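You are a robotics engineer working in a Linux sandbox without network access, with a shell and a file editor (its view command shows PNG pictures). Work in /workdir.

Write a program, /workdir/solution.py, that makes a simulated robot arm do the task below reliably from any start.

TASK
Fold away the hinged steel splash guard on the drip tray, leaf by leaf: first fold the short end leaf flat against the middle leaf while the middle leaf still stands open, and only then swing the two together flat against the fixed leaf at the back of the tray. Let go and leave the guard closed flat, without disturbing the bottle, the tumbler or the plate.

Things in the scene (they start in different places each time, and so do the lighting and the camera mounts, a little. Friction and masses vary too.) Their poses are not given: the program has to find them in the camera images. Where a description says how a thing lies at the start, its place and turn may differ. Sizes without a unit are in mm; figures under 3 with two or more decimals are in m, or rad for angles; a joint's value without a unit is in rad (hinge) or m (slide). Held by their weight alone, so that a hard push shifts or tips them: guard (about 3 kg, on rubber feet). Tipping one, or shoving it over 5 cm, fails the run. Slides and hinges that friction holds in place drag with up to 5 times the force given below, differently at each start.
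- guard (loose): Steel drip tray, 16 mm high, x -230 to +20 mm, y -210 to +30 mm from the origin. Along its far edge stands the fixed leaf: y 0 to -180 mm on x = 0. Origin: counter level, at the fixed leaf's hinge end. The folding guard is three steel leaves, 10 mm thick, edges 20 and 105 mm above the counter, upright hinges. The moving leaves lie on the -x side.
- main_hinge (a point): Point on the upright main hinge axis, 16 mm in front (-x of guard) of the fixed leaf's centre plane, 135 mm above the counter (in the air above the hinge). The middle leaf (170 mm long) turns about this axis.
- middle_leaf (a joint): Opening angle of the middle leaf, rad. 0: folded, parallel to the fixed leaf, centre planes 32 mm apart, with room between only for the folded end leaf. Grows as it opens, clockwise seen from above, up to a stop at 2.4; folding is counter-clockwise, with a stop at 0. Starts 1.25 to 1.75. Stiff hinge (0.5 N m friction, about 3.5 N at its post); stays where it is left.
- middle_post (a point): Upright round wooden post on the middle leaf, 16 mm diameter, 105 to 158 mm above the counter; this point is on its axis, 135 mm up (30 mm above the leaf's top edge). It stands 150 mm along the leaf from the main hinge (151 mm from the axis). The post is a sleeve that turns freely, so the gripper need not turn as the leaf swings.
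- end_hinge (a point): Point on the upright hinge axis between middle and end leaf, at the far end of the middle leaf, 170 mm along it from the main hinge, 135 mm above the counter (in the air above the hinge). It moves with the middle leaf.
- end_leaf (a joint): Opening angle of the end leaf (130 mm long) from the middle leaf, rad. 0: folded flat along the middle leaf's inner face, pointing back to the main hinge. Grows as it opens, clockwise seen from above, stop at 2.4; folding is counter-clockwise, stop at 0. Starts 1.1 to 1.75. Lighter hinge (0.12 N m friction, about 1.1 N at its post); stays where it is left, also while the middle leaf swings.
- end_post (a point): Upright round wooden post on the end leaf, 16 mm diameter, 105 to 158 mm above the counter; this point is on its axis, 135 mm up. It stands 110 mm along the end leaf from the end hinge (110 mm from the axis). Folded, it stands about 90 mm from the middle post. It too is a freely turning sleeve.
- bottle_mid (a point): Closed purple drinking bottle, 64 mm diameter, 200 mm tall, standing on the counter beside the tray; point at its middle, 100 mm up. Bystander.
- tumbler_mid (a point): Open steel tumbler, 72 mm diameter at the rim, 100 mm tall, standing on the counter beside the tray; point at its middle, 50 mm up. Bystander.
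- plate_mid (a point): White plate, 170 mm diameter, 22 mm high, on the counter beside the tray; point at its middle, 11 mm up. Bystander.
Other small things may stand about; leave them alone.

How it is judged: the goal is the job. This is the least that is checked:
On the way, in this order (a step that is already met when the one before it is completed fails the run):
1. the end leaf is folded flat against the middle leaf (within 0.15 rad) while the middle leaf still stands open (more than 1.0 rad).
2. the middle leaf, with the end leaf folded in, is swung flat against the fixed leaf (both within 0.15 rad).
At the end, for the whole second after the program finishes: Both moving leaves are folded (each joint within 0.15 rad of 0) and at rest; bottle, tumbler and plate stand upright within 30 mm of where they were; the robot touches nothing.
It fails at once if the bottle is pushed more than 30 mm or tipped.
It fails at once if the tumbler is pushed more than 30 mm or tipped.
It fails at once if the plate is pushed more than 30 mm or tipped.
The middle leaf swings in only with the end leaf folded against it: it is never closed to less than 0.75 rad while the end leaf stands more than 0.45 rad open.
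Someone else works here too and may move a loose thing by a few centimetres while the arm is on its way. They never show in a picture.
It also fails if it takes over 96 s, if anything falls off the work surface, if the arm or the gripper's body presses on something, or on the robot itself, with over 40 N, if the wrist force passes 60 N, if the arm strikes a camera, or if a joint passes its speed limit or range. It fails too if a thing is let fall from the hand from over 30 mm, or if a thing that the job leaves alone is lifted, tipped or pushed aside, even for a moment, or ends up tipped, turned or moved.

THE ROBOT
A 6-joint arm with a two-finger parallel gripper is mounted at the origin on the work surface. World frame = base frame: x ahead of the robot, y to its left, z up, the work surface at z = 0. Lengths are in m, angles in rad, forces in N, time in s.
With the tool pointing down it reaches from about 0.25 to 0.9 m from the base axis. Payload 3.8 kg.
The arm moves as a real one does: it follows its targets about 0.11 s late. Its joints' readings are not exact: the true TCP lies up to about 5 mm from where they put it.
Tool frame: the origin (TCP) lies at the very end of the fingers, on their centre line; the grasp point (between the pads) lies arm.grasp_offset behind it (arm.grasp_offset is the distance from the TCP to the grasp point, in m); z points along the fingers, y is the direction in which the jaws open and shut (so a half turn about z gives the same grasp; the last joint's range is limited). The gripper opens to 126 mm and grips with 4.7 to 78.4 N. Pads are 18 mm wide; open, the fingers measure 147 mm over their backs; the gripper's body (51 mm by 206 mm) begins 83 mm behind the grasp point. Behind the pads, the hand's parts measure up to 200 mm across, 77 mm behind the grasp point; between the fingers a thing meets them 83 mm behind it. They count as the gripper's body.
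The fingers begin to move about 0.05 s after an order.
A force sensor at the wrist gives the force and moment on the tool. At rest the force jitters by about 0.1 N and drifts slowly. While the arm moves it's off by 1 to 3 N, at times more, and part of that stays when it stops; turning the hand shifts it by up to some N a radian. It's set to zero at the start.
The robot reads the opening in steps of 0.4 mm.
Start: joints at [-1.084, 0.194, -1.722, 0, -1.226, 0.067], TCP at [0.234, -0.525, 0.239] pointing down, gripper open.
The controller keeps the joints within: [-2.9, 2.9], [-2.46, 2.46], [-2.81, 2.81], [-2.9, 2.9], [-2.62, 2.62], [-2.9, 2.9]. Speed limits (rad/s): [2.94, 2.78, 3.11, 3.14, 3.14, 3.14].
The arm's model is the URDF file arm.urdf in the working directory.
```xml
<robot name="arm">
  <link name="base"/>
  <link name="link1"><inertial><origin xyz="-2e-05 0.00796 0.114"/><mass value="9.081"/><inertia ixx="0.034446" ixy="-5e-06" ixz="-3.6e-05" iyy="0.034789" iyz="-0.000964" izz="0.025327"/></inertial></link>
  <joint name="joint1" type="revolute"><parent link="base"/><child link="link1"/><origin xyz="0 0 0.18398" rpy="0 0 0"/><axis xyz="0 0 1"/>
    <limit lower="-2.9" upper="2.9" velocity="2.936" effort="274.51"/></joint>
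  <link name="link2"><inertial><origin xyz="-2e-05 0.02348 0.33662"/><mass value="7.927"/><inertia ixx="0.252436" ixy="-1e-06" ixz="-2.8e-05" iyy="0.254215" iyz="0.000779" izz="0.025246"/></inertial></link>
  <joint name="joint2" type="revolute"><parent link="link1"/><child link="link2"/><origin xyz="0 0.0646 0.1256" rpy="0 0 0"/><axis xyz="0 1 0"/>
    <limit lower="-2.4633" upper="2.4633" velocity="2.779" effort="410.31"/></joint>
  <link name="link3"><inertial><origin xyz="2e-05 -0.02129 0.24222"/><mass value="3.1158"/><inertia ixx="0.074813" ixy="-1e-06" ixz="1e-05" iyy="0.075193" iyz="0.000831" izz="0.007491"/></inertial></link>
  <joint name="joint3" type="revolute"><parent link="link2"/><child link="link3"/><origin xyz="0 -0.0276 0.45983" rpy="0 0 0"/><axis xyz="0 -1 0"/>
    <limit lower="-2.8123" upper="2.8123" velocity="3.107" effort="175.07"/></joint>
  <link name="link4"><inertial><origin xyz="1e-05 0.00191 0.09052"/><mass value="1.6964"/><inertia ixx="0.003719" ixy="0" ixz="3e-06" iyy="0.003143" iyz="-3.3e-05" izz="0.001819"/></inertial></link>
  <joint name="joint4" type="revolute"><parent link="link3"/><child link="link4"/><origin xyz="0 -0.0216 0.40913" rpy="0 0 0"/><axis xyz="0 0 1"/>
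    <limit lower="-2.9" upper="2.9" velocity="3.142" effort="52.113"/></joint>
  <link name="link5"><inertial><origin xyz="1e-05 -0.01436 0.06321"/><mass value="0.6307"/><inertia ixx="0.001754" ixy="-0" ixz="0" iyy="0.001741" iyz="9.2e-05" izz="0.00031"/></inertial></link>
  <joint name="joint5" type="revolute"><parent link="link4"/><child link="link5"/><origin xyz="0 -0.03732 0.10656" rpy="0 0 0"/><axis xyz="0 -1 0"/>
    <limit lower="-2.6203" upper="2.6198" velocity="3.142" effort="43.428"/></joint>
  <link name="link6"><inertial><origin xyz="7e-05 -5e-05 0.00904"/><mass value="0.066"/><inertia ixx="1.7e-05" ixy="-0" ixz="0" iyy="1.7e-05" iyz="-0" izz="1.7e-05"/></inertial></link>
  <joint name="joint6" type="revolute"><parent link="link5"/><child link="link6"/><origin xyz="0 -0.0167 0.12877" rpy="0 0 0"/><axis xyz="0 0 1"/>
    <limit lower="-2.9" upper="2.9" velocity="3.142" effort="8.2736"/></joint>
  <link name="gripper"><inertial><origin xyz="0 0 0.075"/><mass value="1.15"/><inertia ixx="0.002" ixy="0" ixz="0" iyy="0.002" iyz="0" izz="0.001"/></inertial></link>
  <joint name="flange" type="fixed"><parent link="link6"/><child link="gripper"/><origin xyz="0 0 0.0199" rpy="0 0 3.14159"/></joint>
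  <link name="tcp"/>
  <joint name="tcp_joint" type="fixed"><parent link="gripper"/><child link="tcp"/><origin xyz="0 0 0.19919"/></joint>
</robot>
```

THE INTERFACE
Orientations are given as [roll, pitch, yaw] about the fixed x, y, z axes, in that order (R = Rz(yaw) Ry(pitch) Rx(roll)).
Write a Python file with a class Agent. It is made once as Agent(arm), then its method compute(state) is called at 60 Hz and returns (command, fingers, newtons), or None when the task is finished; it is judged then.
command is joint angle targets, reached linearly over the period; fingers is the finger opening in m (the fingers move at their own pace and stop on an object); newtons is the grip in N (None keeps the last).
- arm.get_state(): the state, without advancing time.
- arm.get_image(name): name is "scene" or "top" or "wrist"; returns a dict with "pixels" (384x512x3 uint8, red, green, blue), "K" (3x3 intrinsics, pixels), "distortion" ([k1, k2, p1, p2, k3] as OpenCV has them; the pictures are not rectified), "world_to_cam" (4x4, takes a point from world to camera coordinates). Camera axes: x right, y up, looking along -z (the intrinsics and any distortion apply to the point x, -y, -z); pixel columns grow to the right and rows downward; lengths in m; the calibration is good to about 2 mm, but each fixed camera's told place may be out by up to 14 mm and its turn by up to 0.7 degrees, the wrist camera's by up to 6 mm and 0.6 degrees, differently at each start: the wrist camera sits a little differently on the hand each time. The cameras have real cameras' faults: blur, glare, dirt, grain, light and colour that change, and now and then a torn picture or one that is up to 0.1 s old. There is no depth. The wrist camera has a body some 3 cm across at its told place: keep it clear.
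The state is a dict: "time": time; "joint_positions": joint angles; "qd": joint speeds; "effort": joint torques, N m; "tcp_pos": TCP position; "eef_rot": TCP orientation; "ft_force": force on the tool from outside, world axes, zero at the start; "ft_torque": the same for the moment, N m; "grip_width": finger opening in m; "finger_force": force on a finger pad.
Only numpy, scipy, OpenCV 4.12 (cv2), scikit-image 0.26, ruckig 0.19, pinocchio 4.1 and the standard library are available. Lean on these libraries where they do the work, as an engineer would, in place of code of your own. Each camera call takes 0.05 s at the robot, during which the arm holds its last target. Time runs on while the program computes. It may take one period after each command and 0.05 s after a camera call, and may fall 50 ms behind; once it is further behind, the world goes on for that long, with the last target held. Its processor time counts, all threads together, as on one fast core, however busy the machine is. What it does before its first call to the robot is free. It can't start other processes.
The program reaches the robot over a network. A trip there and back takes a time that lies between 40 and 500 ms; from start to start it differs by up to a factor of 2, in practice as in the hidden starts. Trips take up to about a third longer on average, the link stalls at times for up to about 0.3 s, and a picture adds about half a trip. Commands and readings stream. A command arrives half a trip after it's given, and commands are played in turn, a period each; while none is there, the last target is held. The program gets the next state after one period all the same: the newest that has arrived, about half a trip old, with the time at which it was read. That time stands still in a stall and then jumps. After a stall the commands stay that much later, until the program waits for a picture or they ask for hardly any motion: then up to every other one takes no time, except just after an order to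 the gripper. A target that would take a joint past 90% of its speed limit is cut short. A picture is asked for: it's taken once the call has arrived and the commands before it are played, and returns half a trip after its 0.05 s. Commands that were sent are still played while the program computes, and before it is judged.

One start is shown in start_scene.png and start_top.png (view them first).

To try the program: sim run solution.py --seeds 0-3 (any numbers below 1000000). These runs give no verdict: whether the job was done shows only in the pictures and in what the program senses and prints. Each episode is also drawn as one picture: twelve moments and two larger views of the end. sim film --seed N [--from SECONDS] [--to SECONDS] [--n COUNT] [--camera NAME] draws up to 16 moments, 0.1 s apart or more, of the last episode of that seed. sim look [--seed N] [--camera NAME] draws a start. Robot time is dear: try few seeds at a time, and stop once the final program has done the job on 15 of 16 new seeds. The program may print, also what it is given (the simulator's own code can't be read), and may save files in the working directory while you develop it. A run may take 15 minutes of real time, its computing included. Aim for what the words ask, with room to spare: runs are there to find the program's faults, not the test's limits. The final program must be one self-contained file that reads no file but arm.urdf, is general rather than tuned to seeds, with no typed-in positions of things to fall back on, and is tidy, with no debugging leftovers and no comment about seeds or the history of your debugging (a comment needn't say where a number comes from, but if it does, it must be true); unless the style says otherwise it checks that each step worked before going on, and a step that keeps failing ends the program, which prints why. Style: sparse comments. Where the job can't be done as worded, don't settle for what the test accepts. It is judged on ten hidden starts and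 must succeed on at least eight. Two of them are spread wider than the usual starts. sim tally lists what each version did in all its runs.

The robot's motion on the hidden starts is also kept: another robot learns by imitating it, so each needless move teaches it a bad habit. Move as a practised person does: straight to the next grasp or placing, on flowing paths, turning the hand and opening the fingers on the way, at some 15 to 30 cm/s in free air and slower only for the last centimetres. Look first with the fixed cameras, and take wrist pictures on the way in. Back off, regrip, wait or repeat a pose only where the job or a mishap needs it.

View /workdir/start_scene.png

View /workdir/start_top.png

```bash
cd /workdir; ls -la; sim --help; sim run --help; sim look --help; sim film --help; nproc; python -V
```

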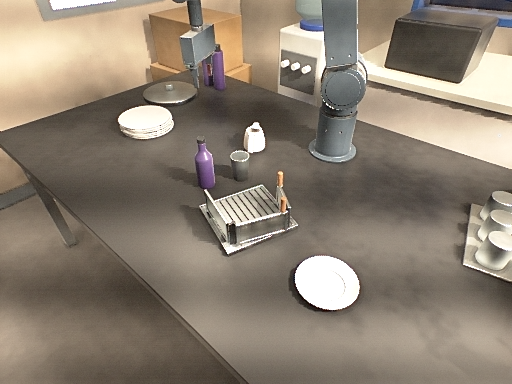

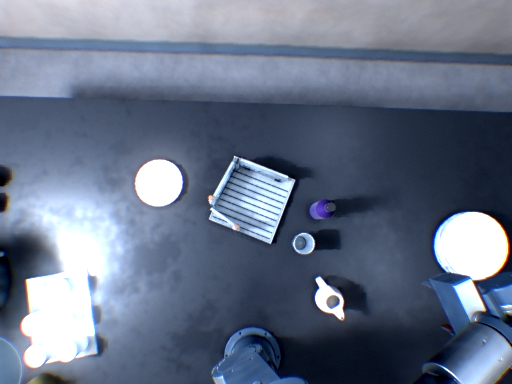

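```text
total 524
drwxr-xr-x  3 agent agent   4096 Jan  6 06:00 .
drwxr-xr-x 23 root  root    4096 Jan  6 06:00 ..
-rw-r--r--  1 agent agent   3054 Jan  1  1970 arm.urdf
drwxr-xr-x  2 agent agent   4096 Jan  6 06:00 pics
-rw-r--r--  1 agent agent 284882 Jan  1  1970 start_scene.png
-rw-r--r--  1 agent agent 230351 Jan  1  1970 start_top.png
usage: sim [-h] {run,look,film,tally} ...

positional arguments:
  {run,look,film,tally}

options:
  -h, --help            show this help message and exit
usage: sim run [-h] [--seeds SEEDS] [--film] program

positional arguments:
  program

options:
  -h, --help     show this help message and exit
  --seeds SEEDS
  --film
usage: sim look [-h] [--seed SEED] [--camera CAMERA]

options:
  -h, --help       show this help message and exit
  --seed SEED
  --camera CAMERA
usage: sim film [-h] [--seed SEED] [--from START] [--to STOP] [--n N]
                [--camera CAMERA]

options:
  -h, --help       show this help message and exit
  --seed SEED
  --from START
  --to STOP
  --n N
  --camera CAMERA
4
Python 3.13.15
```

```bash
cd /workdir; ls pics; python -c "
import cv2,numpy as np
a=cv2.imread('start_scene.png')[150:270,180:320];b=cv2.imread('start_top.png')[140:260,185:325]
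cv2.imwrite('/tmp/z.png',np.hstack([cv2.resize(x,None,fx=6,fy=6,interpolation=cv2.INTER_CUBIC) for x in (a,b)]))"; sim look --seed 1; sim look --seed 1 --camera wrist; ls pics; sim tally
```

View /tmp/z.png

```text
picture: /workdir/pics/look_1.png
picture: /workdir/pics/look_2.png
look_1.png
look_2.png
no runs yet
```

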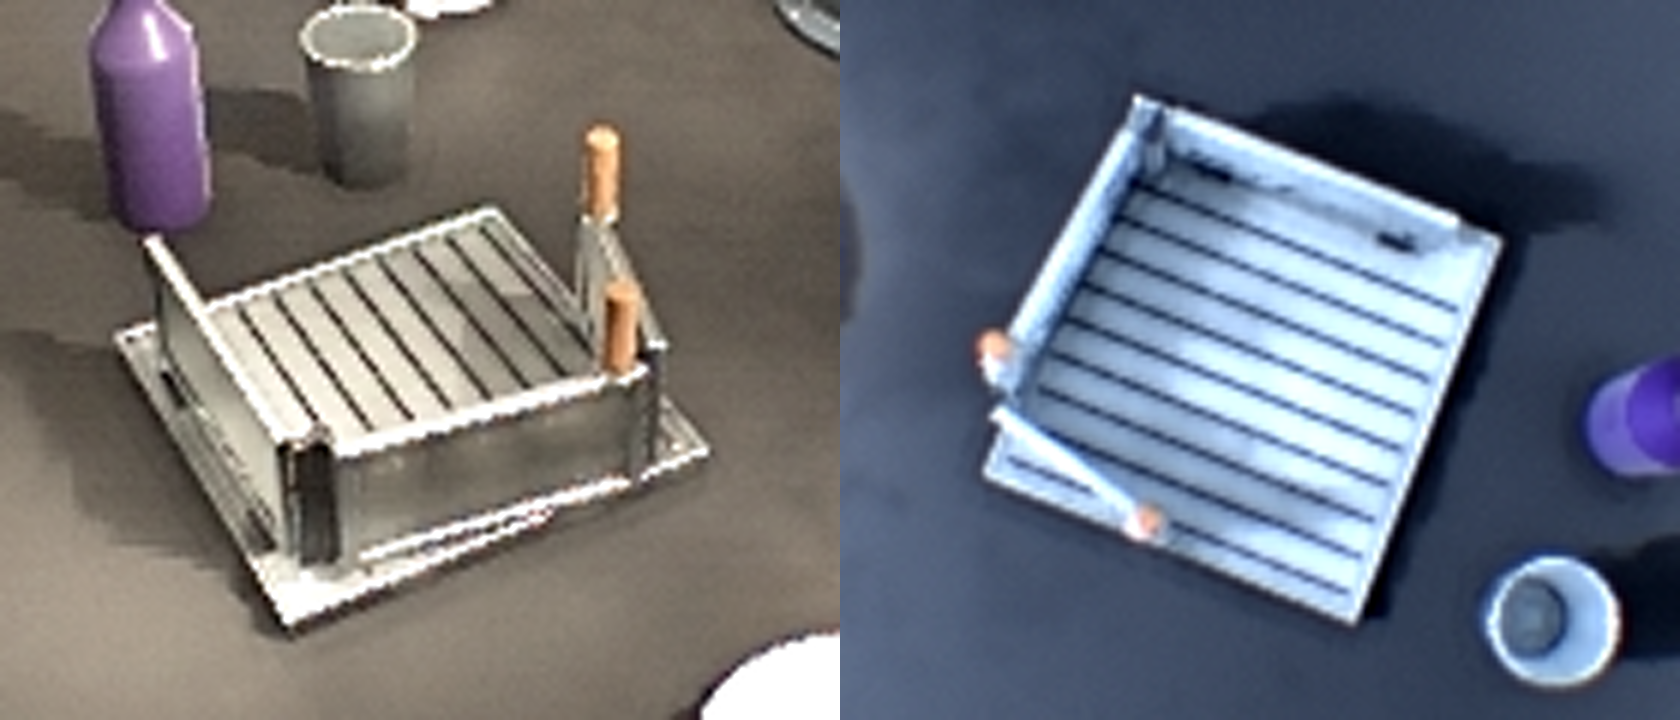

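```bash
cd /workdir; mkdir -p data; cat > probe.py <<'E'
import pickle,time,numpy as np,os
class Agent:
    def __init__(s,arm):
        s.arm=arm
    def compute(s,st):
        a=s.arm
        d={'st':st}
        for n in ('top','scene','wrist'):
            d[n]=a.get_image(n); print(n,a.get_state()['time'])
        k=len([f for f in os.listdir('data') if f.startswith('p')])
        pickle.dump(d,open('data/p%d_%d.pkl'%(k,time.time()*1000%100000),'wb'))
        np.set_printoptions(precision=4,suppress=True)
        print(st,a.grasp_offset,[x for x in dir(a) if x[0]!='_'])
        for n in ('top','scene','wrist'):
            print(n,d[n].keys(),d[n]['K'],d[n]['distortion'],np.linalg.inv(d[n]['world_to_cam']))
        return None
E
time sim run probe.py --seeds 0-1; ls data
```

View /workdir/pics/look_1.png

View /workdir/pics/look_2.png

```text
seed 0: ran (2.97 s)
  peaks (forces smoothed over 0.04 s; joint_speed as a share of its limit): {'wrist_N': 0.05, 'joint_speed': 0.0}
  printed:
    top 0.375
    scene 0.9667
    wrist 1.475
    {'time': 0.0, 'joint_positions': array([-1.0838,  0.1942, -1.7238,  0.0001, -1.2257,  0.0672]), 'qd': array([ 0.0019, -0.001 , -0.004 , -0.0019, -0.0031,  0.0003]), 'effort': array([  0.0403, -34.6202,  23.4146,  -0.9528,  -0.0289,   0.0197]), 'tcp_pos': array([ 0.234 , -0.5244,  0.2374]), 'eef_rot': array([ 3.1415,  0.0022, -1.151 ]), 'ft_force': array([0., 0., 0.]), 'ft_torque': array([-0.0001, -0.0009,  0.0005]), 'finger_force': 0.0, 'grip_width': 0.12620699999999999} 0.0115 ['MotionError', 'get_image', 'get_state', 'grasp_offset']
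    top dict_keys(['pixels', 'K', 'distortion', 'world_to_cam']) [[344.504   0.    251.3  ]
     [  0.    344.448 195.58 ]
     [  0.      0.      1.   ]] [-0.0498  0.0519 -0.0003  0.0008 -0.0152] [[-0.013   0.9947 -0.1017  0.4423]
     [-0.9999 -0.0128  0.0027  0.0222]
     [ 0.0014  0.1017  0.9948  1.2416]
     [ 0.      0.      0.      1.    ]]
    scene dict_keys(['pixels', 'K', 'distortion', 'world_to_cam']) [[327.84   0.   253.34]
     [  0.   327.84 196.54]
     [  0.     0.     1.  ]] [0.05 0.   0.   0.   0.  ] [[-0.6883 -0.4901  0.5348  1.092 ]
     [ 0.7253 -0.4792  0.4943  0.5498]
     [ 0.014   0.7281  0.6854  0.813 ]
     [ 0.      0.      0.      1.    ]]
    wrist dict_keys(['pixels', 'K', 'distortion', 'world_to_cam']) [[214.8107   0.     255.5   ]
     [  0.     214.8107 191.5   ]
     [  0.       0.       1.    ]] [0. 0. 0. 0. 0.] [[-0.9128  0.397   0.0956  0.2414]
     [-0.4084 -0.8874 -0.2141 -0.5977]
     [-0.0002 -0.2344  0.9721  0.4169]
     [ 0.      0.      0.      1.    ]]
seed 1: ran (2.38 s)
  peaks (forces smoothed over 0.04 s; joint_speed as a share of its limit): {'wrist_N': 0.05, 'joint_speed': 0.0}
  printed:
    top 0.25
    scene 0.6167
    wrist 0.975
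    {'time': 0.0, 'joint_positions': array([-1.0838,  0.1942, -1.7238,  0.0001, -1.2257,  0.0672]), 'qd': array([-0.0006,  0.0007, -0.0034, -0.0005,  0.0039,  0.0035]), 'effort': array([  0.0509, -34.6847,  23.4389,  -0.9455,   0.0254,   0.0458]), 'tcp_pos': array([ 0.234 , -0.5244,  0.2374]), 'eef_rot': array([ 3.1415,  0.0022, -1.151 ]), 'ft_force': array([0., 0., 0.]), 'ft_torque': array([0.0105, 0.007 , 0.004 ]), 'finger_force': 0.0, 'grip_width': 0.12620699999999999} 0.0115 ['MotionError', 'get_image', 'get_state', 'grasp_offset']
    top dict_keys(['pixels', 'K', 'distortion', 'world_to_cam']) [[344.504   0.    251.3  ]
     [  0.    344.448 195.58 ]
     [  0.      0.      1.   ]] [-0.0498  0.0519 -0.0003  0.0008 -0.0152] [[-0.0201  0.9936 -0.1108  0.414 ]
     [-0.9998 -0.0208 -0.0048  0.0354]
     [-0.0071  0.1107  0.9938  1.257 ]
     [ 0.      0.      0.      1.    ]]
    scene dict_keys(['pixels', 'K', 'distortion', 'world_to_cam']) [[327.84   0.   253.34]
     [  0.   327.84 196.54]
     [  0.     0.     1.  ]] [0.05 0.   0.   0.   0.  ] [[-0.668  -0.5017  0.5496  1.0987]
     [ 0.7441 -0.4575  0.4868  0.5284]
     [ 0.0073  0.7341  0.679   0.7686]
     [ 0.      0.      0.      1.    ]]
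    wrist dict_keys(['pixels', 'K', 'distortion', 'world_to_cam']) [[214.8107   0.     255.5   ]
     [  0.     214.8107 191.5   ]
     [  0.       0.       1.    ]] [0. 0. 0. 0. 0.] [[-0.9128  0.397   0.0956  0.2414]
     [-0.4084 -0.8874 -0.2141 -0.5977]
     [-0.0002 -0.2344  0.9721  0.4169]
     [ 0.      0.      0.      1.    ]]
2 run
p0_75859.pkl
p1_78557.pkl

real	0m8.789s
user	0m0.047s
sys	0m0.004s
```

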